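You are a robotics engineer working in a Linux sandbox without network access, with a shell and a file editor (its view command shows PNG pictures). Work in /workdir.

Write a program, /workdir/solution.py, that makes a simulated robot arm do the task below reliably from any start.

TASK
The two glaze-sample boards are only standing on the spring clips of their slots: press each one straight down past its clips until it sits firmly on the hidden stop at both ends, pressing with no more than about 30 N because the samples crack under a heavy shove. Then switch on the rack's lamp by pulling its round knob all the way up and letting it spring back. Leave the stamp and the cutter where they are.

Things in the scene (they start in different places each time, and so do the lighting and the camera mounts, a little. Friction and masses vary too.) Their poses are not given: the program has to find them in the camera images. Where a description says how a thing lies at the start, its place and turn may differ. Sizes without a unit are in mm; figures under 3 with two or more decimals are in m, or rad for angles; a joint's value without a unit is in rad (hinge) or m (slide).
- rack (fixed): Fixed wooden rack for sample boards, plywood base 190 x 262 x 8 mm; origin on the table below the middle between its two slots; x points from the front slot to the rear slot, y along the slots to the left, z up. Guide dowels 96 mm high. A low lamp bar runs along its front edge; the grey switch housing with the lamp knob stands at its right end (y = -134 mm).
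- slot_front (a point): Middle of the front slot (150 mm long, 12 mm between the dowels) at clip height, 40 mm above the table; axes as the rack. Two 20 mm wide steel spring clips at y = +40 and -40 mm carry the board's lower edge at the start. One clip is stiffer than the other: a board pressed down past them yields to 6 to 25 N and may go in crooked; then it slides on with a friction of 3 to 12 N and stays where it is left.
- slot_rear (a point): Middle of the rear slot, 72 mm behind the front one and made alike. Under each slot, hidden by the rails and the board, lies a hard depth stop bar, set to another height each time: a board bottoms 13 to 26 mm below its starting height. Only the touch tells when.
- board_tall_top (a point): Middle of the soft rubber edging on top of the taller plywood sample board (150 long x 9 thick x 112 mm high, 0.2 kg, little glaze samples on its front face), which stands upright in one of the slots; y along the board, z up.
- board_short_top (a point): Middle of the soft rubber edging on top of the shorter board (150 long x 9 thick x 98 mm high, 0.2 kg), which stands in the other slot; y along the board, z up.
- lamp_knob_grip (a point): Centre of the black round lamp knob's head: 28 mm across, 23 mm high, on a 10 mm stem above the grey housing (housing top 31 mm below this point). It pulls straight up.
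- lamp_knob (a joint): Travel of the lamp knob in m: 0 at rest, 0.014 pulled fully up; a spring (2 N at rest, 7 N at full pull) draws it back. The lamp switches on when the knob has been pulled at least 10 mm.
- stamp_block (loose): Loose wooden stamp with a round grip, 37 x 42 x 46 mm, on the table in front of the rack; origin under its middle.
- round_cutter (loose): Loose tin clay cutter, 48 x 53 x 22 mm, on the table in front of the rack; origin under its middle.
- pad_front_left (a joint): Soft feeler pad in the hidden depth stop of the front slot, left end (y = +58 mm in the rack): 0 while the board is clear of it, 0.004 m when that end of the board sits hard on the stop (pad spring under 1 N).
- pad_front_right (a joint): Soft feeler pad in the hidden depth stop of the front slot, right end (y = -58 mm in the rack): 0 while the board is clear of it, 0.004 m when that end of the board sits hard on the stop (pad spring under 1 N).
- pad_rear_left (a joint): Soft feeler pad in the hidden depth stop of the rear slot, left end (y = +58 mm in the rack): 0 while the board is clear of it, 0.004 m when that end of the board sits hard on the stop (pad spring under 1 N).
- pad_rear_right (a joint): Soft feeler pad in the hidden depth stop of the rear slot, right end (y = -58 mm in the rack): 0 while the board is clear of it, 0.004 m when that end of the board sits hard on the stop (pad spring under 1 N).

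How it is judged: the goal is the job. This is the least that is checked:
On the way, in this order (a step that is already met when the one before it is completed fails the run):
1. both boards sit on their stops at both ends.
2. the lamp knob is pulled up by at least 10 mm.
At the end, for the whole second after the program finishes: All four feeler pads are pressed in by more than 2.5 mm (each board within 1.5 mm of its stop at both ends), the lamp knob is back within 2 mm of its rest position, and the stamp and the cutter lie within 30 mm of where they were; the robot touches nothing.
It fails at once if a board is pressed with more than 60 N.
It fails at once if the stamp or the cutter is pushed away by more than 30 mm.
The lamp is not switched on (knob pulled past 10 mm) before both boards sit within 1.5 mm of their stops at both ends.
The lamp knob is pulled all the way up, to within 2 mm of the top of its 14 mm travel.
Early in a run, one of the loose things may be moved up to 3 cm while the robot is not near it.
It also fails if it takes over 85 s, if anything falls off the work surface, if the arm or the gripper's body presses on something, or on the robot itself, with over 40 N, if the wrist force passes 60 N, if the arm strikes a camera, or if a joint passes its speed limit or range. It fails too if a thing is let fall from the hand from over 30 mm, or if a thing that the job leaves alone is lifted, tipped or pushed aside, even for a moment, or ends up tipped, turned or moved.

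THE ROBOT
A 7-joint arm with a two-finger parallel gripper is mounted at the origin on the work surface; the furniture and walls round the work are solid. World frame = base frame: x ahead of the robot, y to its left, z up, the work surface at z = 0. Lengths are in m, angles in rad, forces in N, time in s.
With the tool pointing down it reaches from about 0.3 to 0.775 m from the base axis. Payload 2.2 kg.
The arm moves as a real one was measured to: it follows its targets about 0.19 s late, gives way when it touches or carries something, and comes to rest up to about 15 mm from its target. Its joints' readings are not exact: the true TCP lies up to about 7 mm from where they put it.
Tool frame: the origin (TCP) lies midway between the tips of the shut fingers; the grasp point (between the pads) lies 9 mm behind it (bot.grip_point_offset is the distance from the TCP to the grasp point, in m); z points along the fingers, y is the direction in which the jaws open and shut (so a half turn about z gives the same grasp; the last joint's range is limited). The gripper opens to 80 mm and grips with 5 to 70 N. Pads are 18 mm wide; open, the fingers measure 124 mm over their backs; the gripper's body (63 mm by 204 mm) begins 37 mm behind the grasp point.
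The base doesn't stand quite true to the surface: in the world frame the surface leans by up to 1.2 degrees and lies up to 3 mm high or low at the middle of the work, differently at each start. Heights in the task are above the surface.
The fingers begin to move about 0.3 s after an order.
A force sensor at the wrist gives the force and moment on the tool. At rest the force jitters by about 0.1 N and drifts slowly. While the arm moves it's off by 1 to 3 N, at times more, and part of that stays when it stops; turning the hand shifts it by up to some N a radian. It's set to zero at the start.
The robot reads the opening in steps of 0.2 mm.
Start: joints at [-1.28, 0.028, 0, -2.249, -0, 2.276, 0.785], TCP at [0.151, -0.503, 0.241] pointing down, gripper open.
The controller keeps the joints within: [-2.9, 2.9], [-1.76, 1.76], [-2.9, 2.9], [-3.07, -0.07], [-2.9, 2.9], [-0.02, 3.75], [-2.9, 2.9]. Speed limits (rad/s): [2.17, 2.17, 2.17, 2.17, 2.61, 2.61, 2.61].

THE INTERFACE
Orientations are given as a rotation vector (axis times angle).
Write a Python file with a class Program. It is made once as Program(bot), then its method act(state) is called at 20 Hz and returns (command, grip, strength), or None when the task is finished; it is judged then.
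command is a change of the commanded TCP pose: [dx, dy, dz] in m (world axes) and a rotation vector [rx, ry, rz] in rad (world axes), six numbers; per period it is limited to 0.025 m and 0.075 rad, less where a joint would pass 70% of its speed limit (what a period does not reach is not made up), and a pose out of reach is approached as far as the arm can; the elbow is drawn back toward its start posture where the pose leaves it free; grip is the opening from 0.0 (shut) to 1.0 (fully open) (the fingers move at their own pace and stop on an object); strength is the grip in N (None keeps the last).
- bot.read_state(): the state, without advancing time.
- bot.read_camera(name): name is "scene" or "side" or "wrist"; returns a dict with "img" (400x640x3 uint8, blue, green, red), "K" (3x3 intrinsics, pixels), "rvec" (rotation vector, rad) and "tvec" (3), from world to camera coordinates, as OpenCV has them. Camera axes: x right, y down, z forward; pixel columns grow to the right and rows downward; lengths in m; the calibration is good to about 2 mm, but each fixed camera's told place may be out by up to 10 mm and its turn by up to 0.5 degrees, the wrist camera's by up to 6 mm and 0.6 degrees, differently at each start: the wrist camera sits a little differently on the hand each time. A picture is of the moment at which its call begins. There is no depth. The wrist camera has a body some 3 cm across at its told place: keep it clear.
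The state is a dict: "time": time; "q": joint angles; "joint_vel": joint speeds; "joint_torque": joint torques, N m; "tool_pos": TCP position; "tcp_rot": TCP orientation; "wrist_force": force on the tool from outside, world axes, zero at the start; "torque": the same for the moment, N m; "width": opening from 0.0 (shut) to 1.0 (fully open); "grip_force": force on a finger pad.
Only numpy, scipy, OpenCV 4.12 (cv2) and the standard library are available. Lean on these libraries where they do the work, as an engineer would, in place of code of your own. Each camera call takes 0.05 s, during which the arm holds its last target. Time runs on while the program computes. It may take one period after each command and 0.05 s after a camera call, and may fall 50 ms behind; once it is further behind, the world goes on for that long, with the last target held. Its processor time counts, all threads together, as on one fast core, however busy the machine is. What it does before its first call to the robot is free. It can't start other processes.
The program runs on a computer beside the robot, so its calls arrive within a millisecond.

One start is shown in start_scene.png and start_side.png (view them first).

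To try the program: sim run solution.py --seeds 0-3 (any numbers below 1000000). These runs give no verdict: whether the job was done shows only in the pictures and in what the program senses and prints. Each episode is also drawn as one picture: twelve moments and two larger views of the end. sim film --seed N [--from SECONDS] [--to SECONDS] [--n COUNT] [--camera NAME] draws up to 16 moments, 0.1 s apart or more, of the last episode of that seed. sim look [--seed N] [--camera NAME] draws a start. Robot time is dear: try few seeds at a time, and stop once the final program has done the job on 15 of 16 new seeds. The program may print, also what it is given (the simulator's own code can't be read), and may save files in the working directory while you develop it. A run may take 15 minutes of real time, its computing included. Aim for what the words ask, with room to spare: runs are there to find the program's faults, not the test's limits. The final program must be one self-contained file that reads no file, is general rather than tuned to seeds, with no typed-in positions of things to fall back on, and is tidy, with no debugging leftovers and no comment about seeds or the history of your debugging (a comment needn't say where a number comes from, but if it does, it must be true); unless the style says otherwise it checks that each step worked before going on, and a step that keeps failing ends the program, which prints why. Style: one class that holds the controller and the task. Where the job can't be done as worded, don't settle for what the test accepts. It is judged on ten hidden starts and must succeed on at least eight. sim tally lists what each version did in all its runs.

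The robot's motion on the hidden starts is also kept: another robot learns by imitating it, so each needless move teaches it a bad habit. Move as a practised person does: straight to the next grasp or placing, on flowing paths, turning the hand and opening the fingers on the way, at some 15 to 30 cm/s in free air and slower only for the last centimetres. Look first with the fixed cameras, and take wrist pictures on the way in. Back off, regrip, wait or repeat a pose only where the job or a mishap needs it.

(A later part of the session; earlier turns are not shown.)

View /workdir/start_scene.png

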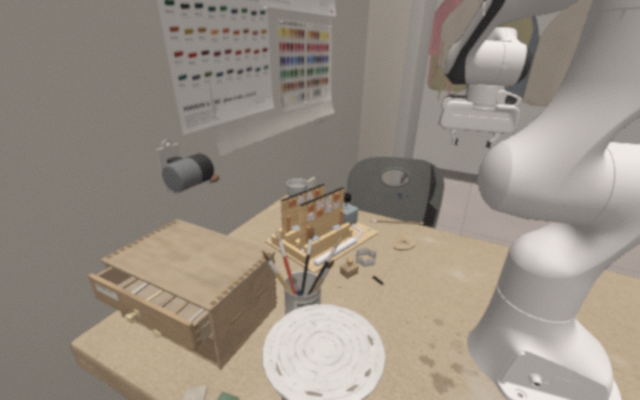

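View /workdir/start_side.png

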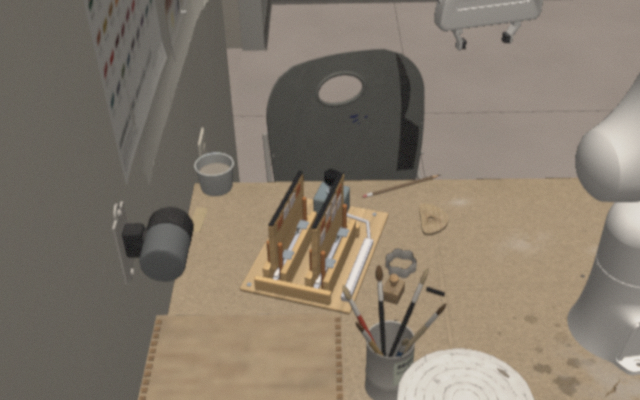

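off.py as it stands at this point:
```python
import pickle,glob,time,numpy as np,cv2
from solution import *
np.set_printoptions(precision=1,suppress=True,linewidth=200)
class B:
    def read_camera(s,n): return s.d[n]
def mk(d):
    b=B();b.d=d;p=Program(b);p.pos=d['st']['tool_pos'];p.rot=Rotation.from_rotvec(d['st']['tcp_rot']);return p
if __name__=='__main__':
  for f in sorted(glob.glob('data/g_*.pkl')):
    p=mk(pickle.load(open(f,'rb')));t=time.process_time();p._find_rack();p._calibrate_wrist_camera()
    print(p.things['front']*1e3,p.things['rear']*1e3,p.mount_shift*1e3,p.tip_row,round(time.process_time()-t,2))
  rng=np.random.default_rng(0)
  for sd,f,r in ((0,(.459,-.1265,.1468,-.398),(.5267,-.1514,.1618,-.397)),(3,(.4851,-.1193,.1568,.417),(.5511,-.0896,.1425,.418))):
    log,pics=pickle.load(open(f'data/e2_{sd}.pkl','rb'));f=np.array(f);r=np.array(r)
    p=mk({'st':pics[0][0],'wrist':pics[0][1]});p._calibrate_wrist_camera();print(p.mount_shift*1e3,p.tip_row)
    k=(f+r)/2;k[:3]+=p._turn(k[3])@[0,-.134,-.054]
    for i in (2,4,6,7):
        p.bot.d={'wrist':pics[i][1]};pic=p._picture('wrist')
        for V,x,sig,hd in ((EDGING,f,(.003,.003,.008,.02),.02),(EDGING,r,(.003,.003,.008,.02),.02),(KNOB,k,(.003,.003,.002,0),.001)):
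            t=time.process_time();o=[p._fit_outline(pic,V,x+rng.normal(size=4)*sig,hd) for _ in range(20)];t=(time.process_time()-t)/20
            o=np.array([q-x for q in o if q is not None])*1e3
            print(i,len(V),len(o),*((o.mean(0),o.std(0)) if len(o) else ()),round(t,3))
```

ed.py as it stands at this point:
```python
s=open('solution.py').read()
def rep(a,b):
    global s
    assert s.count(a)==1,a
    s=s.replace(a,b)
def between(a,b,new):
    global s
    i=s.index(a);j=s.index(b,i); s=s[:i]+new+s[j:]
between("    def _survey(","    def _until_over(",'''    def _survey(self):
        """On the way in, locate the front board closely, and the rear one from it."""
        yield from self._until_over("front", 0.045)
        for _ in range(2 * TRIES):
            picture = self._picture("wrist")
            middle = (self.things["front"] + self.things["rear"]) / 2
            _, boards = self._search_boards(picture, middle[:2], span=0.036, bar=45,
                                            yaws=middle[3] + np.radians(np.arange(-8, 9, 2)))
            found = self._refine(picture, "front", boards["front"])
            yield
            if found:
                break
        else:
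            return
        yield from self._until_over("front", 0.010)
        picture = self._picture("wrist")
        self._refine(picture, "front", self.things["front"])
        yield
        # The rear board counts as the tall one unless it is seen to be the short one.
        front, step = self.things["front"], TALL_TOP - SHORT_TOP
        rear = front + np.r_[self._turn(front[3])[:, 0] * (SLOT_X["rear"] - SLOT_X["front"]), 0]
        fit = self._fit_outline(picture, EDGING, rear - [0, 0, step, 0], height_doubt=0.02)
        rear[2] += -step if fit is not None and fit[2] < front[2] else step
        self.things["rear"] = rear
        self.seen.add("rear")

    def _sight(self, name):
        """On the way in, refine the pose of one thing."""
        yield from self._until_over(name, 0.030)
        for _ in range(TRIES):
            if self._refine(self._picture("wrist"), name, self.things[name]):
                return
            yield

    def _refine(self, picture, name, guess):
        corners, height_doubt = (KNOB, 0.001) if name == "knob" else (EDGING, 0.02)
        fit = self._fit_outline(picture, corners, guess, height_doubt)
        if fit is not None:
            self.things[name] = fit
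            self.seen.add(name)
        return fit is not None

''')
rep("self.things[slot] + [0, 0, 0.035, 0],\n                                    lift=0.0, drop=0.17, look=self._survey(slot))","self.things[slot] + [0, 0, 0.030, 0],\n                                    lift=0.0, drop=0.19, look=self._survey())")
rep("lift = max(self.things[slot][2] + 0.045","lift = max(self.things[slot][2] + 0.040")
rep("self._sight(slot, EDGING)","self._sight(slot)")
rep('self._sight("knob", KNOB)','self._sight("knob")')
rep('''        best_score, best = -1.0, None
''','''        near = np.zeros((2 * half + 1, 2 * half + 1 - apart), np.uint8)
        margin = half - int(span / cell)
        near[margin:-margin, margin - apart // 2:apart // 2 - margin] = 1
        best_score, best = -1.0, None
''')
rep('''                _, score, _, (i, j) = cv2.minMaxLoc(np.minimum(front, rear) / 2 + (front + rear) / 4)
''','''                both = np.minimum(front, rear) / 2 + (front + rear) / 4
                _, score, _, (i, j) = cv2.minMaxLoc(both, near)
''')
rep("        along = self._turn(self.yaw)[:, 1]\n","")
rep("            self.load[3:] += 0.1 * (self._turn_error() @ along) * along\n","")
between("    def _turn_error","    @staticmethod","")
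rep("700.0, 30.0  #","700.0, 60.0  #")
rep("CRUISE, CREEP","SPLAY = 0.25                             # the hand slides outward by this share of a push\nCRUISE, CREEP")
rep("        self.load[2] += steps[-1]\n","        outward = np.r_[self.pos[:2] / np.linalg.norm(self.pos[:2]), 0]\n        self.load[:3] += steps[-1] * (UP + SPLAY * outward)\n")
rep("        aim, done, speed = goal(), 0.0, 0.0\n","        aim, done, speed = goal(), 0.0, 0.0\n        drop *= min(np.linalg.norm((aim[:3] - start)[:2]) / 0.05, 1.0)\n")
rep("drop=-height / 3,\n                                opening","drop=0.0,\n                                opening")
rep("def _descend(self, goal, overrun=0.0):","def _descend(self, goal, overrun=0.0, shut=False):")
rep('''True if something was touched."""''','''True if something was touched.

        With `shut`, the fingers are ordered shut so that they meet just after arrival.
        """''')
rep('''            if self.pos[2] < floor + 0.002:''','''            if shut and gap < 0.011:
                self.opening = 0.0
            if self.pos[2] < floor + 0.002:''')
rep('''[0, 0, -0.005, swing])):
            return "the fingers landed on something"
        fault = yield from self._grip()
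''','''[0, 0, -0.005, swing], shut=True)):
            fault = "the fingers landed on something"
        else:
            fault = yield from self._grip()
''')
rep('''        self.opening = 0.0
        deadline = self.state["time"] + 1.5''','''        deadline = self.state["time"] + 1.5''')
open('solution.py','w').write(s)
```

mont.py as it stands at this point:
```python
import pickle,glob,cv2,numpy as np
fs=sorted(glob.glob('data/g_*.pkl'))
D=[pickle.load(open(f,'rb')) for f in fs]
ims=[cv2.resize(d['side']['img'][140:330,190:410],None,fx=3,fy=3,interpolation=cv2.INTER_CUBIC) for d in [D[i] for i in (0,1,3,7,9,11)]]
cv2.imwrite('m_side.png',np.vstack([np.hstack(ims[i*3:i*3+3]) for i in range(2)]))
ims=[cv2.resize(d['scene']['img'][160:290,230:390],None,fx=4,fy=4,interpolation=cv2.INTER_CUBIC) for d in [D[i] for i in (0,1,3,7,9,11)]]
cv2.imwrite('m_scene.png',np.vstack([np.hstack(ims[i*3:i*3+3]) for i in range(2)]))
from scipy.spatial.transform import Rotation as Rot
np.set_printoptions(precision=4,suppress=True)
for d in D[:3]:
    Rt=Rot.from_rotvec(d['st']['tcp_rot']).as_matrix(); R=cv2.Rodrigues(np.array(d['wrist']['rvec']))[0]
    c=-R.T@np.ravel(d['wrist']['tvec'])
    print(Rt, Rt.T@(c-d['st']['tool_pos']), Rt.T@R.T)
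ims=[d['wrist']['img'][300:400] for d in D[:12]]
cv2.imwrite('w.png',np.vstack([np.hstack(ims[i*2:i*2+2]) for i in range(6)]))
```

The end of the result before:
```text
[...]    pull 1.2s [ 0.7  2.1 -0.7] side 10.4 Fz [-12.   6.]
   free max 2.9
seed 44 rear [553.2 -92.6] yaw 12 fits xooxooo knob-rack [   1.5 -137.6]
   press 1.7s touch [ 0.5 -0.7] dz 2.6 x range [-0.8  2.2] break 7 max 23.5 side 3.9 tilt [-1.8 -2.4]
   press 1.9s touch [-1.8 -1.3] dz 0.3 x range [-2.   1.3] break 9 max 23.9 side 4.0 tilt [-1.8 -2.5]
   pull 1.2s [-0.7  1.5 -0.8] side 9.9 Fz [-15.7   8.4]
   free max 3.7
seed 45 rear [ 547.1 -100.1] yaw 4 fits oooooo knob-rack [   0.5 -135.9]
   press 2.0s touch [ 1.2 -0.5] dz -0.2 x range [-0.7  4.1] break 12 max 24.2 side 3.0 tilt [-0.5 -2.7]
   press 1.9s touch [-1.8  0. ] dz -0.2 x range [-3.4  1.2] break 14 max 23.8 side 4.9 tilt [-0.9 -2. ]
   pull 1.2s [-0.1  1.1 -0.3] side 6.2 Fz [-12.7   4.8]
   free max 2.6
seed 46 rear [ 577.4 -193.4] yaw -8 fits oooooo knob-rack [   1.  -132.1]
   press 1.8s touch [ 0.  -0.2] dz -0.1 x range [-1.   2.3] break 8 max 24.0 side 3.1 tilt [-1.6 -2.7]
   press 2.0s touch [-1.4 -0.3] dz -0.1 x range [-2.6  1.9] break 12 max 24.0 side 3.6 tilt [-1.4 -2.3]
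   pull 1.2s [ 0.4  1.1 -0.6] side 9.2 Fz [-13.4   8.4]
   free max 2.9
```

```bash
cd /workdir; sim film --seed 41 --from 5 --to 16 --n 12 --camera side
```

```text
picture: /workdir/pics/part_0_41.png
```

View /workdir/pics/part_0_41.png

```bash
cd /workdir; cat solution.py; awk 'length>100' solution.py; python3 -m pyflakes solution.py
```

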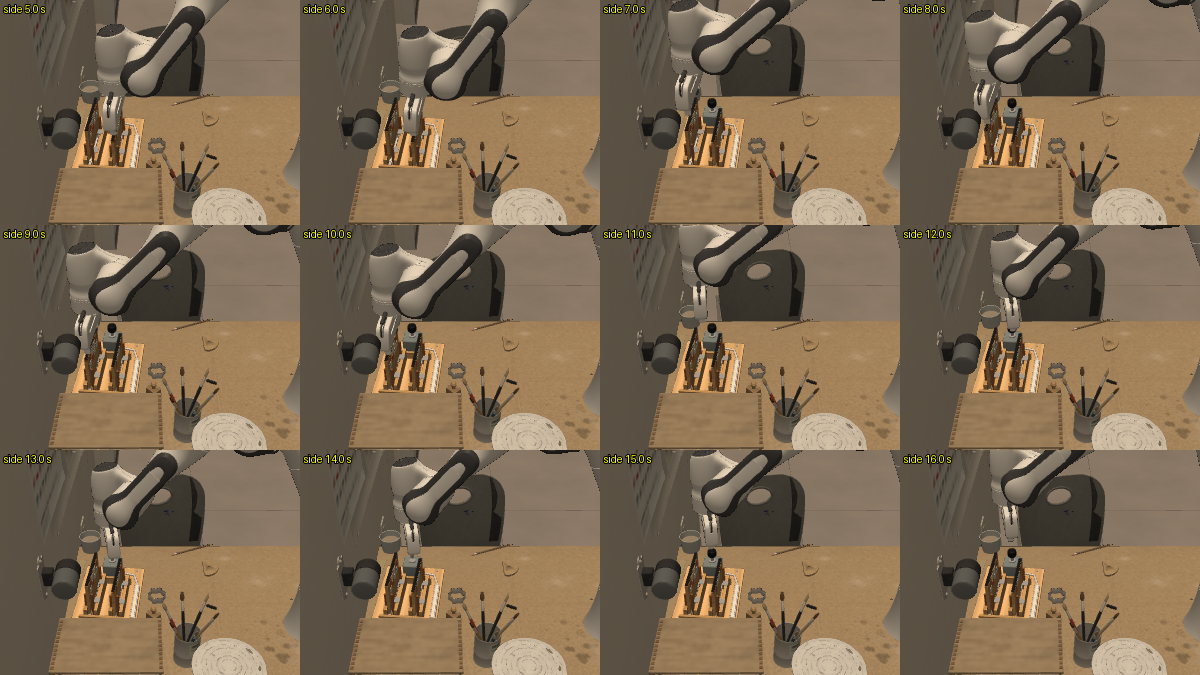

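```text
"""Seat the two glaze-sample boards on their stops, then pull the lamp knob.

The side camera finds the rack from the boards' black edgings; wrist pictures taken
on the way in refine each target. A board is pressed with both open fingertips, one
over each clip, which keeps it level. Pressing and pulling are force controlled.
"""
import itertools
from collections import deque

import cv2
import numpy as np
from scipy.optimize import least_squares
from scipy.spatial.transform import Rotation

# Rack, in its own frame (m).
SLOT_X = {"front": -0.036, "rear": 0.036}
TALL_TOP, SHORT_TOP = 0.152, 0.138
BOARD_LENGTH = 0.150
MIN_SINK, MAX_SINK = 0.010, 0.030        # plausible way from the clips to the stop
STOP_SPAN = 0.116                        # between the two ends of a stop
KNOB_CENTRE = np.array([0.0, -0.134, 0.091])
KNOB_TRAVEL = 0.014

# Corners of the black bodies whose outlines are fitted, about their reference points.
EDGING = np.array(list(itertools.product(
    (-0.0042, 0.0042), (-BOARD_LENGTH / 2, BOARD_LENGTH / 2), (0.0, -0.0017))))
KNOB = np.array([(r * np.cos(a), r * np.sin(a), z)
                 for a in np.linspace(0, 2 * np.pi, 20, endpoint=False)
                 for r, z in ((0.011, -0.0115), (0.0134, -0.0077),
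                              (0.0134, 0.0077), (0.011, 0.0115))])

# Hand, in the tool frame (m): points on the outline of the open finger at +y.
TIP_EDGE = np.array([0.0042, 0.045, 0.0])
PAD_EDGE = np.array([0.0, 0.040, -0.0013])
SENSOR_LEVER = 0.18                      # from the TCP back to the force sensor
FULL_OPENING = 0.080

# Arm.
PERIOD = 0.05
LAG = 0.24                               # from a command to the reading that shows it
STIFFNESS, TURN_STIFFNESS = 700.0, 60.0  # N/m, N m/rad
SPLAY = 0.25                             # the hand slides outward by this share of a push
SLIDE_LEAD = 0.015                       # command's lead that keeps a board sliding gently
CRUISE, CREEP = 0.27, 0.04               # m/s
ACCELERATION, BRAKING = 0.6, 0.35        # m/s^2
UNLOAD_TIME = 0.4
TRIM_SHARE = 0.8                         # the rest of a shortfall fades as the arm creeps
TRIM_GAINS = np.array([0.25, 0.25, 0.06, 0.2, 0.2, 0.2])

# Forces (N).
TOUCH_FORCE = 2.5
CLIP_FORCE, SEAT_FORCE = 29.0, 26.0
END_FORCE = 11.5                         # at one end of the stop; outweighs the clips' friction
PULL_FORCE, GRIP_FORCE = 14.0, 45.0
BUMP_FORCE = 15.0

KNOB_OPENING = 0.052
KNOB_SWING = np.radians(16)              # keeps the hand's body off the tall board
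TRIES = 3
UP = np.array([0.0, 0.0, 1.0])


class Program:
    """Controller and task. Steps are generators that yield one command a period.

    The commanded pose is the sum of a reference (where the hand should be), a trim
    (cancels the arm's resting error) and a load (the offset that makes a force).
    Poses of things are (x, y, z, yaw) in the world frame.
    """

    def __init__(self, bot):
        self.bot = bot
        self.state = None
        self.dt = PERIOD
        self.ref, self.yaw = None, None
        self.sent_pos, self.sent_rot = None, None
        self.trim, self.load, self.tare = np.zeros(6), np.zeros(6), np.zeros(6)
        self.past_commands = deque(maxlen=12)
        self.past_wrenches = deque(maxlen=5)
        self.opening = FULL_OPENING
        self.mount_shift = np.zeros(3)   # wrist camera's true place, in its told frame
        self.tip_row = None              # picture row at which the fingers begin
        self.things = {}
        self.seen = set()                # things the wrist camera has located
        self.clip_height = {}            # where the fingers first met each board
        self.seat_tilt = {}              # how the hand leant along each seated board
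        self.script = self._task()

    def act(self, state):
        if self.state is not None:
            self.dt = float(np.clip(state["time"] - self.state["time"], PERIOD, 2 * PERIOD))
        self.state = state
        self.pos = np.array(state["tool_pos"])
        self.rot = Rotation.from_rotvec(state["tcp_rot"])
        self.past_wrenches.append(np.r_[state["wrist_force"], state["torque"]])
        try:
            return next(self.script, None)
        except RuntimeError as failure:
            print(f"Stopped: {failure}")
            return None

    # ------------------------------------------------------------------ task

    def _task(self):
        self.ref, self.sent_pos, self.sent_rot = self.pos.copy(), self.pos.copy(), self.rot
        tool_x = self.rot.apply([1, 0, 0])
        self.yaw = np.arctan2(tool_x[1], tool_x[0])
        self._find_rack()
        self._calibrate_wrist_camera()
        for slot in SLOT_X:
            yield from self._insist(f"seating the {slot} board", self._seat_board, slot)
        yield from self._insist("pulling the lamp knob", self._pull_knob)
        yield from self._rise(0.06)
        if not self._knob_at_rest():
            raise RuntimeError("the lamp knob is not seen back at rest")
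        print("Done: both boards are seated and the lamp knob was pulled and let go.")

    def _insist(self, what, step, *args):
        """Run a step, which returns None or what went wrong, until it works."""
        for _ in range(TRIES):
            fault = yield from step(*args)
            if fault is None:
                return
            print(f"Trouble {what}: {fault}")
            yield from self._rise(max(TALL_TOP + 0.06 - self.pos[2], 0.01))
        raise RuntimeError(f"{what} failed {TRIES} times")

    def _seat_board(self, slot):
        if not self.seen:
            yield from self._travel(lambda: self.things[slot] + [0, 0, 0.030, 0],
                                    lift=0.0, drop=0.19, look=self._survey())
        else:
            lift = max(self.things[slot][2] + 0.040 - self.ref[2], 0.0)
            yield from self._travel(lambda: self.things[slot] + [0, 0, 0.018, 0],
                                    lift=lift, drop=0.03, look=self._sight(slot, 0.025))
        if not self.seen:
            return "the wrist camera does not find it"
        # A board placed only from its neighbour may yet prove to be the short one.
        board = self.things[slot]
        overrun = 0.010 + (0.0 if slot in self.seen else 2 * (TALL_TOP - SHORT_TOP))
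        if not (yield from self._descend(board, overrun)):
            self.seen.discard(slot)
            return "the fingers did not meet it"
        self.clip_height.setdefault(slot, self.pos[2])
        fault = yield from self._press(self.clip_height[slot])
        if fault is None:
            self.seat_tilt[slot] = self.rot.apply([0, 0, -1]) @ self._turn(self.yaw)[:, 1]
            print(f"The {slot} board sank {1e3 * (self.clip_height[slot] - self.pos[2]):.1f} mm"
                  f" and holds {self._wrench()[2]:.1f} N.")
        board[2] = max(self.pos[2], self.clip_height[slot] - MAX_SINK)
        return fault

    def _press(self, clip_height):
        """Push the board through its clips until both ends stand firm under the load."""
        across = self._turn(self.yaw)[:, 0]
        heights, steps, end_loads = deque(maxlen=6), deque(maxlen=4), deque(maxlen=3)
        firm, eased = np.array([False, False]), -np.inf
        deadline = self.state["time"] + 8.0
        while self.state["time"] < deadline:
            wrench = self._wrench()
            force, moment = wrench[2], wrench[3:] @ across
            sink = clip_height - self.pos[2]
            heights.append(self.pos[2])
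            if sink > MAX_SINK or abs((self.pos - self.ref) @ across) > 0.011:
                return "the fingers slid off it"
            end_loads.append(force / 2 + np.array([1, -1]) * moment / STOP_SPAN)
            if sink > MIN_SINK:
                if np.ptp(list(heights)[-end_loads.maxlen:]) < 0.0003:
                    firm |= np.min(end_loads, axis=0) > END_FORCE
                if firm.all() and force > SEAT_FORCE - 2 and np.ptp(heights) < 0.0003:
                    return None
                # Roll the hand so that the load shifts to the end not yet found firm.
                wanted = 0.4 * (int(firm[1]) - int(firm[0]))
                self.load[3:] += 0.12 * (moment - wanted) / TURN_STIFFNESS * across
            speed = (heights[-2] - heights[-1]) / PERIOD if len(heights) > 1 else 0.0
            if speed > 0.016 and 0.0012 < sink < 0.008 and self.state["time"] > eased + 1.0:
                # The clips are giving way: ease off so that the board lands softly.
                eased = self.state["time"]
                lead = self.pos[2] - self.ref[2] - self.load[2]
                self._lean(max(lead - SLIDE_LEAD, 0.0))
            else:
                sliding = eased > 0 and (sink < MIN_SINK or speed > 0.005) and force < 15
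                self._bear(-(SEAT_FORCE if sink > MIN_SINK else CLIP_FORCE), steps,
                           pace=0.03 if sliding else 0.05)
            yield self._command()
        return f"it stuck {1e3 * sink:.0f} mm down under {force:.0f} N"

    def _pull_knob(self):
        front, rear = self.things["front"], self.things["rear"]
        if "knob" not in self.things:
            middle = (front + rear) / 2
            middle[2] = np.mean(list(self.clip_height.values())) - (TALL_TOP + SHORT_TOP) / 2
            middle[2] -= np.mean(list(self.seat_tilt.values())) * KNOB_CENTRE[1]
            self.things["knob"] = middle + np.r_[self._turn(middle[3]) @ KNOB_CENTRE, 0]
        swing = KNOB_SWING if rear[2] > front[2] else -KNOB_SWING
        lift = max(max(front[2], rear[2]) + 0.055 - self.ref[2], 0.0)
        yield from self._travel(lambda: self.things["knob"] + [0, 0, 0.028, swing],
                                lift=lift, drop=0.075, look=self._sight("knob", 0.012),
                                opening=KNOB_OPENING)
        if "knob" not in self.seen:
            return "the wrist camera does not find it"
        if (yield from self._descend(self.things["knob"] + [0, 0, -0.005, swing], shut=True)):
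            fault = "the fingers landed on something"
        else:
            fault = yield from self._grip()
        if fault is None:
            fault = yield from self._pull()
        yield from self._let_go()
        return fault

    def _grip(self):
        deadline = self.state["time"] + 1.5
        while self.state["grip_force"] < GRIP_FORCE / 2 and self.state["time"] < deadline:
            self._comply()
            yield self._command()
        width = self.state["width"] * FULL_OPENING
        return None if 0.021 < width < 0.033 else f"the fingers shut to {1e3 * width:.0f} mm"

    def _pull(self):
        """Lift the knob until it stands at its upper stop, well above the spring force."""
        start = self.pos[2]
        heights, steps = deque(maxlen=5), deque(maxlen=4)
        deadline = self.state["time"] + 5.0
        while self.state["time"] < deadline:
            rise, force = self.pos[2] - start, -self._wrench()[2]
            heights.append(rise)
            if rise > KNOB_TRAVEL + 0.008:
                return "it slipped out of the fingers"
            if rise > KNOB_TRAVEL - 0.003 and force > PULL_FORCE - 3 and np.ptp(heights) < 0.0004:
                print(f"The knob rose {1e3 * rise:.1f} mm and holds {force:.1f} N.")
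                return None
            self._bear(PULL_FORCE, steps, pace=0.05)
            yield self._command()
        return f"it stuck {1e3 * rise:.0f} mm up under {force:.0f} N"

    def _let_go(self):
        """Open the fingers while easing the pull, so that the hand does not jump."""
        self.opening = KNOB_OPENING
        self._rebase()
        deadline = self.state["time"] + 1.0
        while self.state["width"] * FULL_OPENING < 0.033 and self.state["time"] < deadline:
            self.load *= 0.8
            yield self._command()

    # ---------------------------------------------------------------- motion

    def _travel(self, goal, lift, drop, look=(), opening=FULL_OPENING, end_speed=CREEP):
        """Follow an arc to goal(), which may shift as `look` works through its pictures.

        The arc leaves upward (`lift`) and arrives downward (`drop`).
        """
        self._rebase()
        start, start_yaw, start_load = self.ref.copy(), self.yaw, self.load.copy()
        start_time, look = self.state["time"], iter(look)
        unloading = UNLOAD_TIME if start_load[2] < -0.01 else 0.0
        grid = np.linspace(0, 1, 80)
        basis = np.c_[(1 - grid) ** 3, 3 * grid * (1 - grid) ** 2,
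                      3 * grid ** 2 * (1 - grid), grid ** 3]
        aim, done, speed = goal(), 0.0, 0.0
        drop *= min(np.linalg.norm((aim[:3] - start)[:2]) / 0.05, 1.0)
        while done < 1.0:
            elapsed = self.state["time"] - start_time
            self.load = start_load * max(1 - (elapsed + PERIOD) / UNLOAD_TIME, 0.0)
            if elapsed > UNLOAD_TIME + LAG and np.linalg.norm(self._wrench()[:3]) > BUMP_FORCE:
                raise RuntimeError("the hand ran into something")
            aim = aim + 0.3 * (goal() - aim)
            leave = start + lift * UP if lift else start + (aim[:3] - start) * [0.3, 0.3, 0]
            path = basis @ np.array([start, leave, aim[:3] + drop * UP, aim[:3]])
            way = np.r_[0, np.cumsum(np.linalg.norm(np.diff(path, axis=0), axis=1))]
            if elapsed >= 0.6 * unloading:
                speed = min(CRUISE, speed + ACCELERATION * self.dt,
                            np.sqrt(end_speed ** 2 + 2 * BRAKING * way[-1] * (1 - done)))
                done = min(done + speed * self.dt / way[-1], 1.0)
            self.ref = np.array([np.interp(done * way[-1], way, axis) for axis in path.T])
            turned = np.clip((done - 0.05) / 0.8, 0, 1)
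            self.yaw = start_yaw + (aim[3] - start_yaw) * turned ** 2 * (3 - 2 * turned)
            if done > 0.15:
                self.opening = opening
            if elapsed > unloading + LAG:
                self._track()
            yield self._command()
            next(look, None)
        for _ in look:
            self._track()
            yield self._command()

    def _rise(self, height):
        goal = np.r_[self.pos + height * UP, self.yaw]
        yield from self._travel(lambda: goal, lift=height / 3, drop=0.0,
                                opening=self.opening, end_speed=0.01)
        for _ in range(round(LAG / PERIOD)):
            yield self._command()

    def _descend(self, goal, overrun=0.0, shut=False):
        """Creep down to goal, or up to `overrun` past it. True if something was touched.

        With `shut`, the fingers are ordered shut so that they meet just after arrival.
        """
        floor = goal[2] - overrun
        self.tare = np.median(self.past_wrenches, axis=0)
        deadline = self.state["time"] + 4.0
        while self.state["time"] < deadline:
            gap = self.pos[2] - goal[2]
            if self._wrench()[2] > TOUCH_FORCE:
                return True
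            if gap > 0.008:
                self.tare = np.median(self.past_wrenches, axis=0)
            if shut and gap < 0.011:
                self.opening = 0.0
            if self.pos[2] < floor + 0.002:
                break
            self.ref[:2] += 0.4 * (goal[:2] - self.ref[:2])
            self.yaw += 0.4 * (goal[3] - self.yaw)
            aside = abs((self.pos - goal[:3]) @ self._turn(self.yaw)[:, 0])
            pace = np.clip((0.003 + 0.25 * max(gap - 0.008, 0) - aside) / 0.0015, 0.15, 1.0)
            self.ref[2] = max(self.ref[2] - pace * CREEP * self.dt, floor)
            self._track()
            yield self._command()
        return False

    def _track(self):
        """Let the trim follow how far the arm falls short of its delayed command."""
        if len(self.past_commands) < self.past_commands.maxlen:
            return
        times, *columns = np.array(self.past_commands).T
        due = np.array([np.interp(self.state["time"] - LAG, times, column) for column in columns])
        turned = (self._downward(due[3]) * self.rot.inv()).as_rotvec()
        shortfall = np.r_[due[:3] - self.pos, turned] + due[4:]
        # At speed, the shortfall says little about the arm's resting error.
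        speed = np.linalg.norm((np.r_[self.ref, self.yaw] - due[:4]) * [1, 1, 0.5, 0.1]) / LAG
        self.trim += TRIM_GAINS / (1 + (speed / 0.04) ** 4) * (TRIM_SHARE * shortfall - self.trim)

    def _bear(self, force, steps, pace):
        """Work toward exerting `force` upward; `steps` are the moves not yet felt."""
        expected = -self._wrench()[2] + STIFFNESS * sum(steps)
        steps.append(np.clip(0.3 * (force - expected) / STIFFNESS, -pace * PERIOD, pace * PERIOD))
        self._lean(steps[-1])
        self._comply()

    def _lean(self, rise):
        """Raise the load's offset by `rise`, making up for the arm's splay."""
        outward = np.r_[self.pos[:2] / np.linalg.norm(self.pos[:2]), 0]
        self.load[:3] += rise * (UP + SPLAY * outward)

    def _comply(self):
        """Hold the place sideways, giving way to side forces."""
        self.load[:2] += 0.1 * (self.ref - self.pos)[:2] + 0.15 * self._wrench()[:2] / STIFFNESS

    def _rebase(self):
        """Put the reference at the hand's height without changing the command."""
        self.load[2] += self.ref[2] - self.pos[2]
        self.ref[2] = self.pos[2]

    def _command(self):
        offset = self.trim + self.load
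        step = self.ref + offset[:3] - self.sent_pos
        step *= 0.024 / max(np.linalg.norm(step), 0.024)
        target = Rotation.from_rotvec(offset[3:]) * self._downward(self.yaw)
        turn = (target * self.sent_rot.inv()).as_rotvec()
        turn *= 0.07 / max(np.linalg.norm(turn), 0.07)
        self.sent_pos = self.sent_pos + step
        self.sent_rot = Rotation.from_rotvec(turn) * self.sent_rot
        self.past_commands.append(np.r_[self.state["time"], self.ref, self.yaw, offset])
        return np.r_[step, turn], self.opening / FULL_OPENING, GRIP_FORCE

    def _wrench(self):
        """Outside force and moment about the TCP, in world axes."""
        wrench = self.past_wrenches[-1] - self.tare
        lever = self.rot.apply([0, 0, SENSOR_LEVER])
        return np.r_[wrench[:3], wrench[3:] - np.cross(lever, wrench[:3])]

    @staticmethod
    def _downward(yaw):
        return Rotation.from_euler("xz", [np.pi, yaw])

    @staticmethod
    def _turn(yaw):
        cos, sin = np.cos(yaw), np.sin(yaw)
        return np.array([[cos, -sin, 0], [sin, cos, 0], [0, 0, 1]])

    # ---------------------------------------------------------------- vision

    def _find_rack(self):
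        """Search all that the side camera sees at the height of the boards' tops."""
        for _ in range(TRIES):
            picture = self._picture("side")
            plane = picture["P"] @ np.array([[1, 0, 0], [0, 1, 0], [0, 0, TALL_TOP], [0, 0, 1]])
            middle = np.linalg.solve(plane, picture["K"][:, 2])
            score, boards = self._search_boards(picture, middle[:2] / middle[2], span=0.25,
                                                yaws=np.radians(np.arange(-60, 61, 2.5)), bar=11)
            if score > 0.07:
                self.things.update(boards)
                return
        raise RuntimeError("the side camera does not find the rack")

    def _calibrate_wrist_camera(self):
        """Find the camera's true place on the hand from the open fingertips in its view."""
        picture = self._picture("wrist")
        light, centre = picture["light"], self._project(picture["P"], self.pos).astype(int)
        table = np.median(light[-60:, centre[0] - 50:centre[0] + 50])
        dark = cv2.morphologyEx((light < table - 0.62).astype(np.uint8), cv2.MORPH_OPEN,
                                np.ones((7, 7), np.uint8))
        columns, rows = [], []
        for side in (-1, 1):
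            band = dark[centre[1] - 10:]
            column = centre[0] + side * np.argmax(band[:, centre[0]::side].sum(axis=0) > 10)
            inside = centre[1] - 10 + np.argmax(band[:, column])
            upward = dark[inside::-1, column + side * np.arange(8, 24)]
            columns.append(column - side / 2)
            rows.append(inside + 0.5 - np.median(upward.argmin(axis=0)))
        # Something dark behind a finger can only make it seem to begin higher up.
        self.tip_row = np.mean(rows) if np.ptp(rows) < 5 else max(rows)
        mirror = np.array([[1, -1, 1], [1, 1, 1]])
        pads = self.pos + self.rot.apply(PAD_EDGE * mirror)
        tips = self.pos + self.rot.apply(TIP_EDGE * mirror)

        def misfit(shift):
            matrix = picture["P"] - np.c_[np.zeros((3, 3)), picture["K"] @ shift]
            return np.r_[self._project(matrix, pads)[:, 0] - columns,
                         self._project(matrix, tips)[:, 1] - self.tip_row]

        shift = least_squares(misfit, np.zeros(3), x_scale=1e-3).x
        if np.linalg.norm(shift) < 0.014:
            self.mount_shift = shift
        else:
            self.tip_row = centre[1] - 30
            print("The fingertips are not seen clearly; using the wrist camera's told place.")

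    def _survey(self):
        """On the way in, locate the front board closely, and the rear one from it."""
        yield from self._until_over("front", 0.045)
        for _ in range(2 * TRIES):
            picture = self._picture("wrist")
            middle = (self.things["front"] + self.things["rear"]) / 2
            _, boards = self._search_boards(picture, middle[:2], span=0.036, bar=45,
                                            yaws=middle[3] + np.radians(np.arange(-8, 9, 2)))
            found = self._refine(picture, "front", boards["front"], tolerance=0.026)
            yield
            if found:
                break
        else:
            return
        yield from self._until_over("front", 0.010)
        picture = self._picture("wrist")
        self._refine(picture, "front", self.things["front"], tolerance=0.016)
        yield
        # The rear board counts as the tall one unless it is seen to be the short one.
        front, step = self.things["front"], TALL_TOP - SHORT_TOP
        rear = front + np.r_[self._turn(front[3])[:, 0] * (SLOT_X["rear"] - SLOT_X["front"]), 0]
        self.things["rear"] = rear + [0, 0, step, 0]
        self._refine(picture, "rear", rear - [0, 0, step, 0], tolerance=0.008)

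    def _sight(self, name, distance):
        """On the way in, once within `distance`, refine the pose of one thing."""
        yield from self._until_over(name, distance)
        for _ in range(TRIES):
            if self._refine(self._picture("wrist"), name, self.things[name]):
                return
            yield

    def _refine(self, picture, name, guess, tolerance=0.011):
        """Adopt the fitted pose of a thing, if there is one within `tolerance` of the guess."""
        # A board's length tells its height; the knob's height is known from the touches.
        corners, free = (KNOB, 2) if name == "knob" else (EDGING, 4)
        fit = self._fit_outline(picture, corners, guess, free)
        if fit is None or np.abs(fit - guess)[:3].max() > tolerance:
            return False
        self.things[name] = fit
        self.seen.add(name)
        return True

    def _until_over(self, name, distance):
        deadline = self.state["time"] + 6.0
        while (np.linalg.norm((self.pos - self.things[name][:3])[:2]) > distance
               and self.state["time"] < deadline):
            yield

    def _knob_at_rest(self):
        return self._refine(self._picture("wrist"), "knob", self.things["knob"], tolerance=0.005)

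    def _picture(self, name):
        """Logs of the brightness and of red over blue, and the camera's matrices."""
        shot = self.bot.read_camera(name)
        logs = cv2.log(cv2.GaussianBlur(shot["img"].astype(np.float32), (0, 0), 0.7) + 10)
        blue, green, red = cv2.split(logs)
        shift = self.mount_shift if name == "wrist" else 0.0
        intrinsics = np.array(shot["K"], float)
        rotation = Rotation.from_rotvec(np.ravel(shot["rvec"])).as_matrix()
        return {"light": np.maximum(np.maximum(blue, green), red), "tint": red - blue, "K": intrinsics,
                "P": intrinsics @ np.c_[rotation, np.ravel(shot["tvec"]) - shift]}

    def _search_boards(self, picture, centre, span, yaws, bar):
        """Best place for two parallel black bars, under `bar` pixels wide, near centre."""
        kernel = np.ones((bar, bar), np.uint8)
        darker = cv2.morphologyEx(picture["light"], cv2.MORPH_BLACKHAT, kernel)
        greyer = cv2.morphologyEx(picture["tint"], cv2.MORPH_BLACKHAT, kernel)
        black = np.sqrt(np.minimum(darker, 0.8) * np.minimum(greyer, 0.4))
        cell = 0.003
        half, apart = int((span + BOARD_LENGTH / 2) / cell), round(2 * SLOT_X["rear"] / cell)
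        near = np.zeros((2 * half + 1, 2 * half + 1 - apart), np.uint8)
        margin = half - int(span / cell)
        near[margin:-margin, margin - apart // 2:apart // 2 - margin] = 1
        best_score, best = -1.0, None
        for yaw in yaws:
            axes = cell * self._turn(yaw)[:, :2]
            corner = np.r_[centre, 0] - axes @ [half, half]
            bars = {}
            for top in (TALL_TOP, SHORT_TOP):
                warp = picture["P"] @ np.r_[np.c_[axes, corner + top * UP], [[0, 0, 1]]]
                plan = cv2.warpPerspective(black, warp, (2 * half + 1, 2 * half + 1),
                                           flags=cv2.INTER_LINEAR | cv2.WARP_INVERSE_MAP)
                bars[top] = cv2.blur(plan, (3, int(BOARD_LENGTH / cell) | 1),
                                     borderType=cv2.BORDER_CONSTANT)
            for front_top, rear_top in itertools.permutations(bars):
                front, rear = bars[front_top][:, :-apart], bars[rear_top][:, apart:]
                both = np.minimum(front, rear) / 2 + (front + rear) / 4
                _, score, _, (i, j) = cv2.minMaxLoc(both, near)
                if score > best_score:
                    best_score = score
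                    best = {"front": np.r_[corner + axes @ [i, j] + front_top * UP, yaw],
                            "rear": np.r_[corner + axes @ [i + apart, j] + rear_top * UP, yaw]}
        return best_score, best

    def _fit_outline(self, picture, corners, guess, free):
        """Fit a black convex body to the edges near its guessed outline; None if it fails.

        Only the first `free` numbers of the pose are fitted.
        """
        def pixels(points, pose):
            return self._project(picture["P"], points @ self._turn(pose[3]).T + pose[:3])

        def gaps(pose):
            return np.sum((pixels(points, pose) - edges) * normals, axis=1)

        def misfit(values):
            return np.r_[gaps(np.r_[values, guess[free:]])[found], (values - guess[:free]) / 0.02]

        limit = [picture["light"].shape[1] - 3, self.tip_row - 3]
        pose = guess
        for reach in (24, 14, 6, 3):
            points, normals = self._outline(corners, pixels(corners, pose))
            edges, clear = self._edges(picture["light"], pixels(points, pose), normals, reach)
            found = clear & np.all((edges > 2) & (edges < limit), axis=1)
            if found.sum() < 12:
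                return None
            fit = least_squares(misfit, pose[:free], x_scale="jac", loss="soft_l1",
                                xtol=1e-4, ftol=1e-2, max_nfev=8)
            pose = np.r_[fit.x, guess[free:]]
        # The outline must be confirmed on each of its four sides.
        good = found & (np.abs(gaps(pose)) < 2.5)
        facing = np.round(np.arctan2(normals[:, 1], normals[:, 0]) / (np.pi / 2)) % 4
        confirmed = all(np.sum(good & (facing == side)) >= 3 for side in range(4))
        return pose if confirmed and good.mean() > 0.7 else None

    @staticmethod
    def _outline(corners, pixels):
        """Points of a convex body along its outline, with their outward picture normals."""
        hull = cv2.convexHull(pixels.astype(np.float32), returnPoints=False).ravel()
        points, normals = [], []
        for i, j in zip(hull, np.roll(hull, -1)):
            du, dv = pixels[j] - pixels[i]
            length = np.hypot(du, dv)
            count = int(np.clip(length / 2.5, 1, 14))
            points.append(np.linspace(corners[i], corners[j], count + 2)[1:-1])
            normals.append(np.tile([dv / length, -du / length], (count, 1)))
        return np.vstack(points), np.vstack(normals)

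    @staticmethod
    def _edges(image, pixels, normals, reach):
        """The best edge within reach along each normal, and whether it bounds a black body."""
        offsets = np.arange(-reach - 4, reach + 4.1, 0.5)
        probes = (pixels[:, None] + offsets[:, None] * normals[:, None]).astype(np.float32)
        profile = cv2.remap(image, probes, None, cv2.INTER_LINEAR, borderMode=cv2.BORDER_REPLICATE)
        inner, outer = profile[:, 5:-11], profile[:, 11:-5]
        # An edge counts for less the lighter its inner side is than the body.
        merit = outer - inner - 0.7 * (inner - np.median(profile.min(axis=1)) - 0.4).clip(0)
        rows, best = np.arange(len(pixels)), merit.argmax(axis=1)
        # The centroid of the rise in brightness stays put when the picture is blurred.
        window = best[:, None] + np.arange(16)
        rise = np.diff(np.exp(profile), axis=1)[rows[:, None], window].clip(1e-3) ** 2
        offset = np.average(offsets[window] + 0.25, weights=rise, axis=1)
        inside = profile[rows, best]
        clear = ((outer - inner)[rows, best] > 0.12) & (inside < np.median(inside) + 0.7)
        return pixels + offset[:, None] * normals, clear

    @staticmethod
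    def _project(matrix, points):
        image = points @ matrix[:, :3].T + matrix[:, 3]
        return image[..., :2] / image[..., 2:]
        return {"light": np.maximum(np.maximum(blue, green), red), "tint": red - blue, "K": intrinsics,
```

```bash
cd /workdir; cat > ed6.py <<'E'
exec(open('ed.py').read().split('between("    def _survey(')[0])
rep('''            if self._wrench()[2] > TOUCH_FORCE:
                return True
''','''            forces.append(self._wrench()[2])
            if min(forces) > TOUCH_FORCE:
                return True
''')
rep('''        floor = goal[2] - overrun
''','''        floor, forces = goal[2] - overrun, deque([0.0], maxlen=2)
''')
rep("overrun = 0.010 +","overrun = 0.014 +")
rep('''        return {"light": np.maximum(np.maximum(blue, green), red), "tint": red - blue, "K": intrinsics,
                "P": intrinsics''','''        return {"light": np.maximum(np.maximum(blue, green), red), "tint": red - blue,
                "K": intrinsics, "P": intrinsics''')
rep("        self.dt = PERIOD\n","        self.dt = PERIOD\n        self.pos, self.rot = None, None\n")
rep("END_FORCE = 11.5                         # at one end of the stop; outweighs the clips' friction","END_FORCE = 11.5                         # share of the push that each end must stand up to")
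rep('''    def _seat_board(self, slot):
''','''    def _seat_board(self, slot):
        """Come down on the board in a slot with both fingertips and press it home."""
''')
rep('''    def _pull_knob(self):
''','''    def _pull_knob(self):
        """Grip the knob from above, pull it to its upper stop and let it spring back."""
''')
open('solution.py','w').write(s)
E
python3 ed6.py; awk 'length>100' solution.py; cat > off3.py <<'E'
from off import *
o=Program._search_boards
def spy(s,*a,**k):
    r=o(s,*a,**k); s.sc=r[0]; return r
Program._search_boards=spy
for f in sorted(glob.glob('data/g_*.pkl')):
    p=mk(pickle.load(open(f,'rb')));p._find_rack();p._calibrate_wrist_camera()
    print(round(p.sc,2),p.things['front']*1e3,p.mount_shift*1e3)
E
python3 off3.py; sim run solution.py --seeds 100-115 | grep -v drawn
```

```text
0.17 [ 496.  -146.4  152.  -218.2] [ 3.6 -2.8 -2.2]
0.26 [ 452.9 -111.6  138.  -392.7] [-2.3 -4.  -1.8]
0.22 [ 456.9 -122.4  138.  -174.5] [-0.9 -4.7 -4.7]
0.22 [ 480.8 -122.7  152.   392.7] [-0.5 -0.7 -0.1]
0.23 [ 515.  -114.4  138.  -392.7] [-1.7  4.7 -3.9]
0.12 [ 509.9 -184.8  152.  -218.2] [-0.3  2.3 -6.5]
0.16 [456.6 -97.4 152.  218.2] [ 2.  -2.1 -1.8]
0.28 [487.5 -81.  152.  130.9] [ 1.5 -0.7 -0.9]
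0.23 [ 476.3 -159.9  138.   -87.3] [-2.1 -1.7  1.5]
0.26 [508.2 -59.8 138.   43.6] [-2.6 -1.  -0.9]
0.18 [ 473.4 -102.3  152.   130.9] [ 3.4 -2.9 -6.1]
0.2 [ 477.7  -80.5  152.  -567.2] [-1.8 -4.4 -5.6]
0.33 [442.4 -92.  138.  -43.6] [-3.1 -1.6 -0.1]
0.37 [ 448.4 -130.4  138.    43.6] [0.1 0.5 1.5]
0.37 [480.3 -83.3 152.   43.6] [-1.6 -3.2 -2.2]
0.21 [ 496.7 -153.2  152.  -610.9] [ 5.2 -0.3  1.5]
0.31 [ 545.2 -137.4  138.   174.5] [ 0.9 -4.4 -0.1]
0.34 [ 461.1 -148.2  152.     0. ] [1.  2.  2.3]
0.26 [ 451.9 -130.8  152.  -567.2] [-1.1 -4.8  0.7]
0.31 [521.1 -87.9 152.    0. ] [ 3.  -2.1 -3. ]
0.26 [ 505.5 -126.4  138.   -43.6] [-0.3  1.  -0.9]
0.17 [ 493.9 -178.7  138.  -130.9] [-0.5 -0.7 -0.1]
0.16 [ 448.8 -136.   152.   174.5] [-1.  -2.  -5.2]
0.22 [ 548.6 -122.   138.   -43.6] [-0.6 -3.   1.9]
seed 100: ran (16.0 s)
  peaks (forces smoothed over 0.04 s; joint_speed as a share of its limit): {'wrist_N': 25.41, 'joint_speed': 0.23}
  printed:
    The front board sank 16.3 mm and holds 24.2 N.
    The rear board sank 15.3 mm and holds 25.0 N.
    The knob rose 14.1 mm and holds 14.5 N.
    Done: both boards are seated and the lamp knob was pulled and let go.
seed 101: ran (16.5 s, 0.05 s of it while the program computed)
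  peaks (forces smoothed over 0.04 s; joint_speed as a share of its limit): {'wrist_N': 24.79, 'joint_speed': 0.33}
  printed:
    The front board sank 16.9 mm and holds 24.1 N.
    The rear board sank 18.5 mm and holds 24.2 N.
    The knob rose 14.5 mm and holds 12.5 N.
    Done: both boards are seated and the lamp knob was pulled and let go.
seed 102: ran (16.4 s, 0.05 s of it while the program computed)
  peaks (forces smoothed over 0.04 s; joint_speed as a share of its limit): {'wrist_N': 25.61, 'joint_speed': 0.26}
  printed:
    The front board sank 15.8 mm and holds 24.5 N.
    The rear board sank 23.7 mm and holds 25.2 N.
    The knob rose 14.5 mm and holds 12.0 N.
    Done: both boards are seated and the lamp knob was pulled and let go.
seed 103: ran (17.3 s)
  peaks (forces smoothed over 0.04 s; joint_speed as a share of its limit): {'wrist_N': 24.67, 'joint_speed': 0.42}
  printed:
    The front board sank 21.8 mm and holds 24.1 N.
    The rear board sank 20.1 mm and holds 24.2 N.
    The knob rose 14.6 mm and holds 11.7 N.
    Done: both boards are seated and the lamp knob was pulled and let go.
seed 104: ran (16.6 s)
  peaks (forces smoothed over 0.04 s; joint_speed as a share of its limit): {'wrist_N': 25.34, 'joint_speed': 0.43}
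  printed:
    The front board sank 17.0 mm and holds 24.3 N.
    The rear board sank 24.0 mm and holds 24.1 N.
    The knob rose 14.6 mm and holds 12.9 N.
    Done: both boards are seated and the lamp knob was pulled and let go.
seed 105: ran (16.95 s)
  peaks (forces smoothed over 0.04 s; joint_speed as a share of its limit): {'wrist_N': 24.65, 'joint_speed': 0.42}
  printed:
    The front board sank 16.1 mm and holds 24.2 N.
    The rear board sank 19.8 mm and holds 24.1 N.
    The knob rose 14.6 mm and holds 12.1 N.
    Done: both boards are seated and the lamp knob was pulled and let go.
seed 106: ran (16.3 s)
  peaks (forces smoothed over 0.04 s; joint_speed as a share of its limit): {'wrist_N': 25.14, 'joint_speed': 0.42}
  printed:
    The front board sank 21.2 mm and holds 24.3 N.
    The rear board sank 18.6 mm and holds 25.4 N.
    The knob rose 14.5 mm and holds 12.4 N.
    Done: both boards are seated and the lamp knob was pulled and let go.
seed 107: ran (16.1 s)
  peaks (forces smoothed over 0.04 s; joint_speed as a share of its limit): {'wrist_N': 24.5, 'joint_speed': 0.26}
  printed:
    The front board sank 20.7 mm and holds 24.1 N.
    The rear board sank 23.2 mm and holds 24.2 N.
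    The knob rose 14.5 mm and holds 12.4 N.
    Done: both boards are seated and the lamp knob was pulled and let go.
seed 108: ran (16.6 s)
  peaks (forces smoothed over 0.04 s; joint_speed as a share of its limit): {'wrist_N': 24.84, 'joint_speed': 0.44}
  printed:
    The front board sank 19.7 mm and holds 24.1 N.
    The rear board sank 20.2 mm and holds 24.1 N.
    The knob rose 14.5 mm and holds 13.2 N.
    Done: both boards are seated and the lamp knob was pulled and let go.
seed 109: ran (16.62 s, 0.22 s of it while the program computed)
  peaks (forces smoothed over 0.04 s; joint_speed as a share of its limit): {'wrist_N': 24.63, 'joint_speed': 0.44}
  printed:
    The front board sank 23.0 mm and holds 24.0 N.
    The rear board sank 16.1 mm and holds 24.6 N.
    The knob rose 14.5 mm and holds 12.9 N.
    Done: both boards are seated and the lamp knob was pulled and let go.
seed 110: ran (16.92 s, 0.07 s of it while the program computed)
  peaks (forces smoothed over 0.04 s; joint_speed as a share of its limit): {'wrist_N': 24.88, 'joint_speed': 0.27}
  printed:
    The front board sank 23.4 mm and holds 24.2 N.
    The rear board sank 20.2 mm and holds 24.8 N.
    The knob rose 14.5 mm and holds 12.5 N.
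    Done: both boards are seated and the lamp knob was pulled and let go.
seed 111: ran (16.5 s)
  peaks (forces smoothed over 0.04 s; joint_speed as a share of its limit): {'wrist_N': 24.78, 'joint_speed': 0.45}
  printed:
    The front board sank 16.7 mm and holds 24.6 N.
    The rear board sank 22.2 mm and holds 24.7 N.
    The knob rose 14.5 mm and holds 12.8 N.
    Done: both boards are seated and the lamp knob was pulled and let go.
seed 112: ran (16.45 s)
  peaks (forces smoothed over 0.04 s; joint_speed as a share of its limit): {'wrist_N': 24.29, 'joint_speed': 0.43}
  printed:
    The front board sank 16.9 mm and holds 24.2 N.
    The rear board sank 24.7 mm and holds 24.2 N.
    The knob rose 14.6 mm and holds 12.7 N.
    Done: both boards are seated and the lamp knob was pulled and let go.
seed 113: ran (16.4 s)
  peaks (forces smoothed over 0.04 s; joint_speed as a share of its limit): {'wrist_N': 24.34, 'joint_speed': 0.41}
  printed:
    The front board sank 19.4 mm and holds 24.1 N.
    The rear board sank 20.0 mm and holds 24.4 N.
    The knob rose 14.6 mm and holds 11.8 N.
    Done: both boards are seated and the lamp knob was pulled and let go.
seed 114: ran (16.5 s)
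  peaks (forces smoothed over 0.04 s; joint_speed as a share of its limit): {'wrist_N': 24.86, 'joint_speed': 0.44}
  printed:
    The front board sank 20.3 mm and holds 24.1 N.
    The rear board sank 23.8 mm and holds 24.0 N.
    The knob rose 14.5 mm and holds 12.8 N.
    Done: both boards are seated and the lamp knob was pulled and let go.
seed 115: ran (16.8 s, 0.05 s of it while the program computed)
  peaks (forces smoothed over 0.04 s; joint_speed as a share of its limit): {'wrist_N': 25.3, 'joint_speed': 0.24}
  printed:
    The front board sank 18.6 mm and holds 25.0 N.
    The rear board sank 24.0 mm and holds 24.2 N.
    The knob rose 14.5 mm and holds 12.8 N.
    Done: both boards are seated and the lamp knob was pulled and let go.
16 run
```

```bash
cd /workdir; sim tally | tail -20; cp $(ls -t pics/film_*_109.png | head -1) m.png; grep -n -i -E "seed|debug|open\(|pickle" solution.py
```

View /workdir/m.png

```text
version 1, grab.py: 2 runs, on seeds 0-1; peak wrist force 0 N, highest fall 0 mm, largest shift of a thing to be left alone 0 mm
version 2, grab.py: 22 runs, on seeds 2-23; peak wrist force 0 N, highest fall 0 mm, largest shift of a thing to be left alone 0 mm
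version 3, ex1.py: 2 runs, on seeds 0,3; peak wrist force 1 N, highest fall 0 mm, largest shift of a thing to be left alone 0 mm
version 4, ex2.py: 2 runs, on seeds 0,3; peak wrist force 28 N, highest fall 0 mm, largest shift of a thing to be left alone 0 mm
version 5, dev.py: 1 runs, on seeds 0; peak wrist force 26 N, highest fall 0 mm, largest shift of a thing to be left alone 0 mm
version 6, dev.py: 3 runs, on seeds 1-3; peak wrist force 26 N, highest fall 0 mm, largest shift of a thing to be left alone 0 mm
version 7, dev.py: 4 runs, on seeds 9,15-16,23; peak wrist force 25 N, highest fall 0 mm, largest shift of a thing to be left alone 0 mm
version 8, dev.py: 4 runs, on seeds 30-33; peak wrist force 26 N, highest fall 0 mm, largest shift of a thing to be left alone 0 mm
version 9, dev.py: 8 runs, on seeds 30,40-46; peak wrist force 27 N, highest fall 0 mm, largest shift of a thing to be left alone 0 mm
version 10, solution.py as it stands: 16 runs, on seeds 100-115; peak wrist force 26 N, highest fall 0 mm, largest shift of a thing to be left alone 0 mm
```

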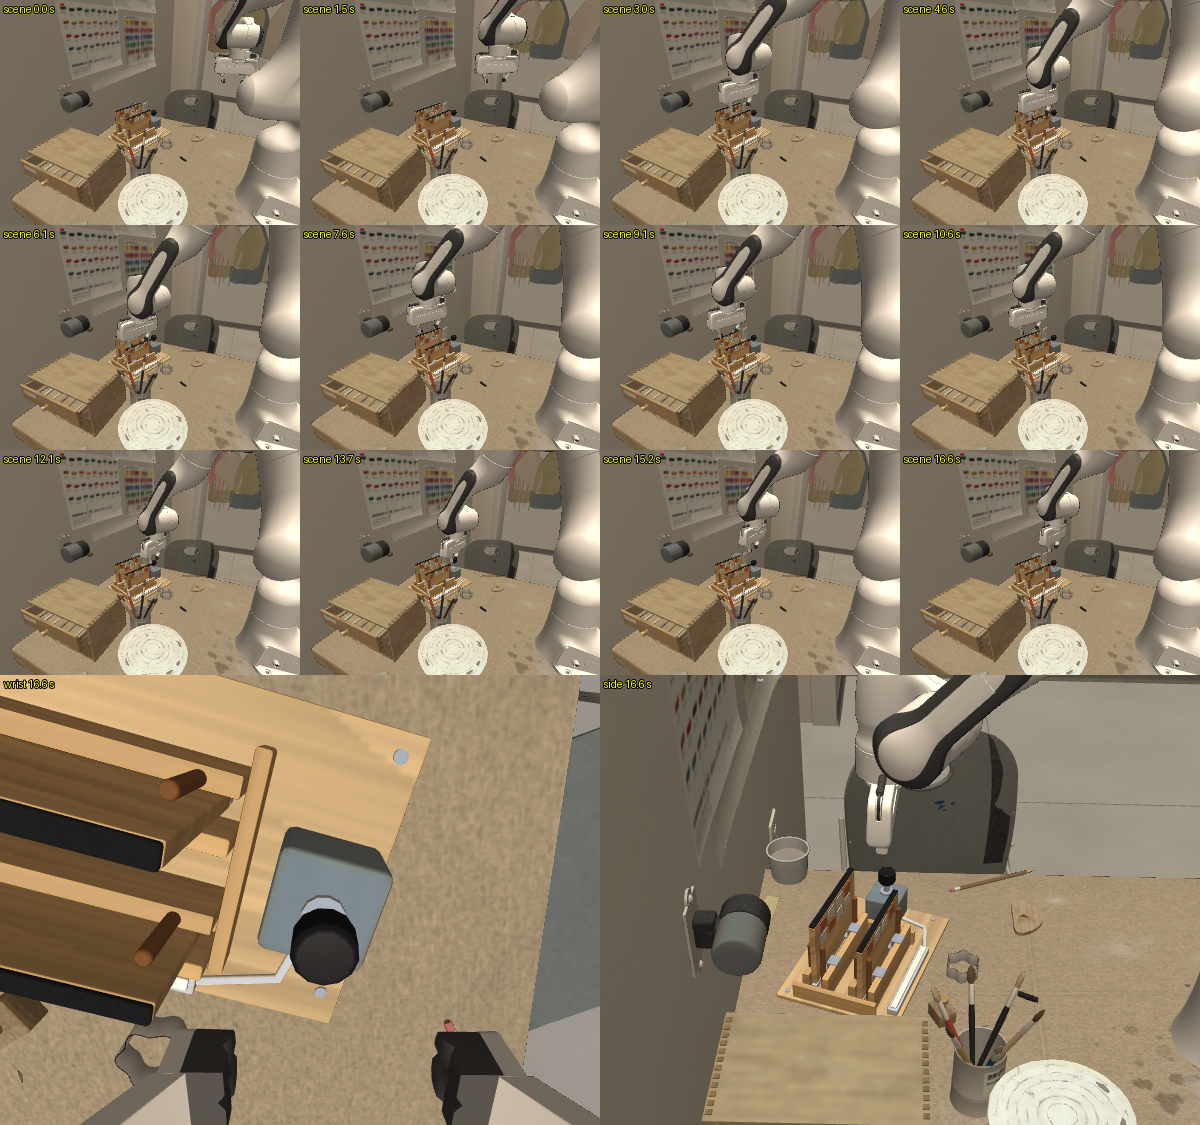

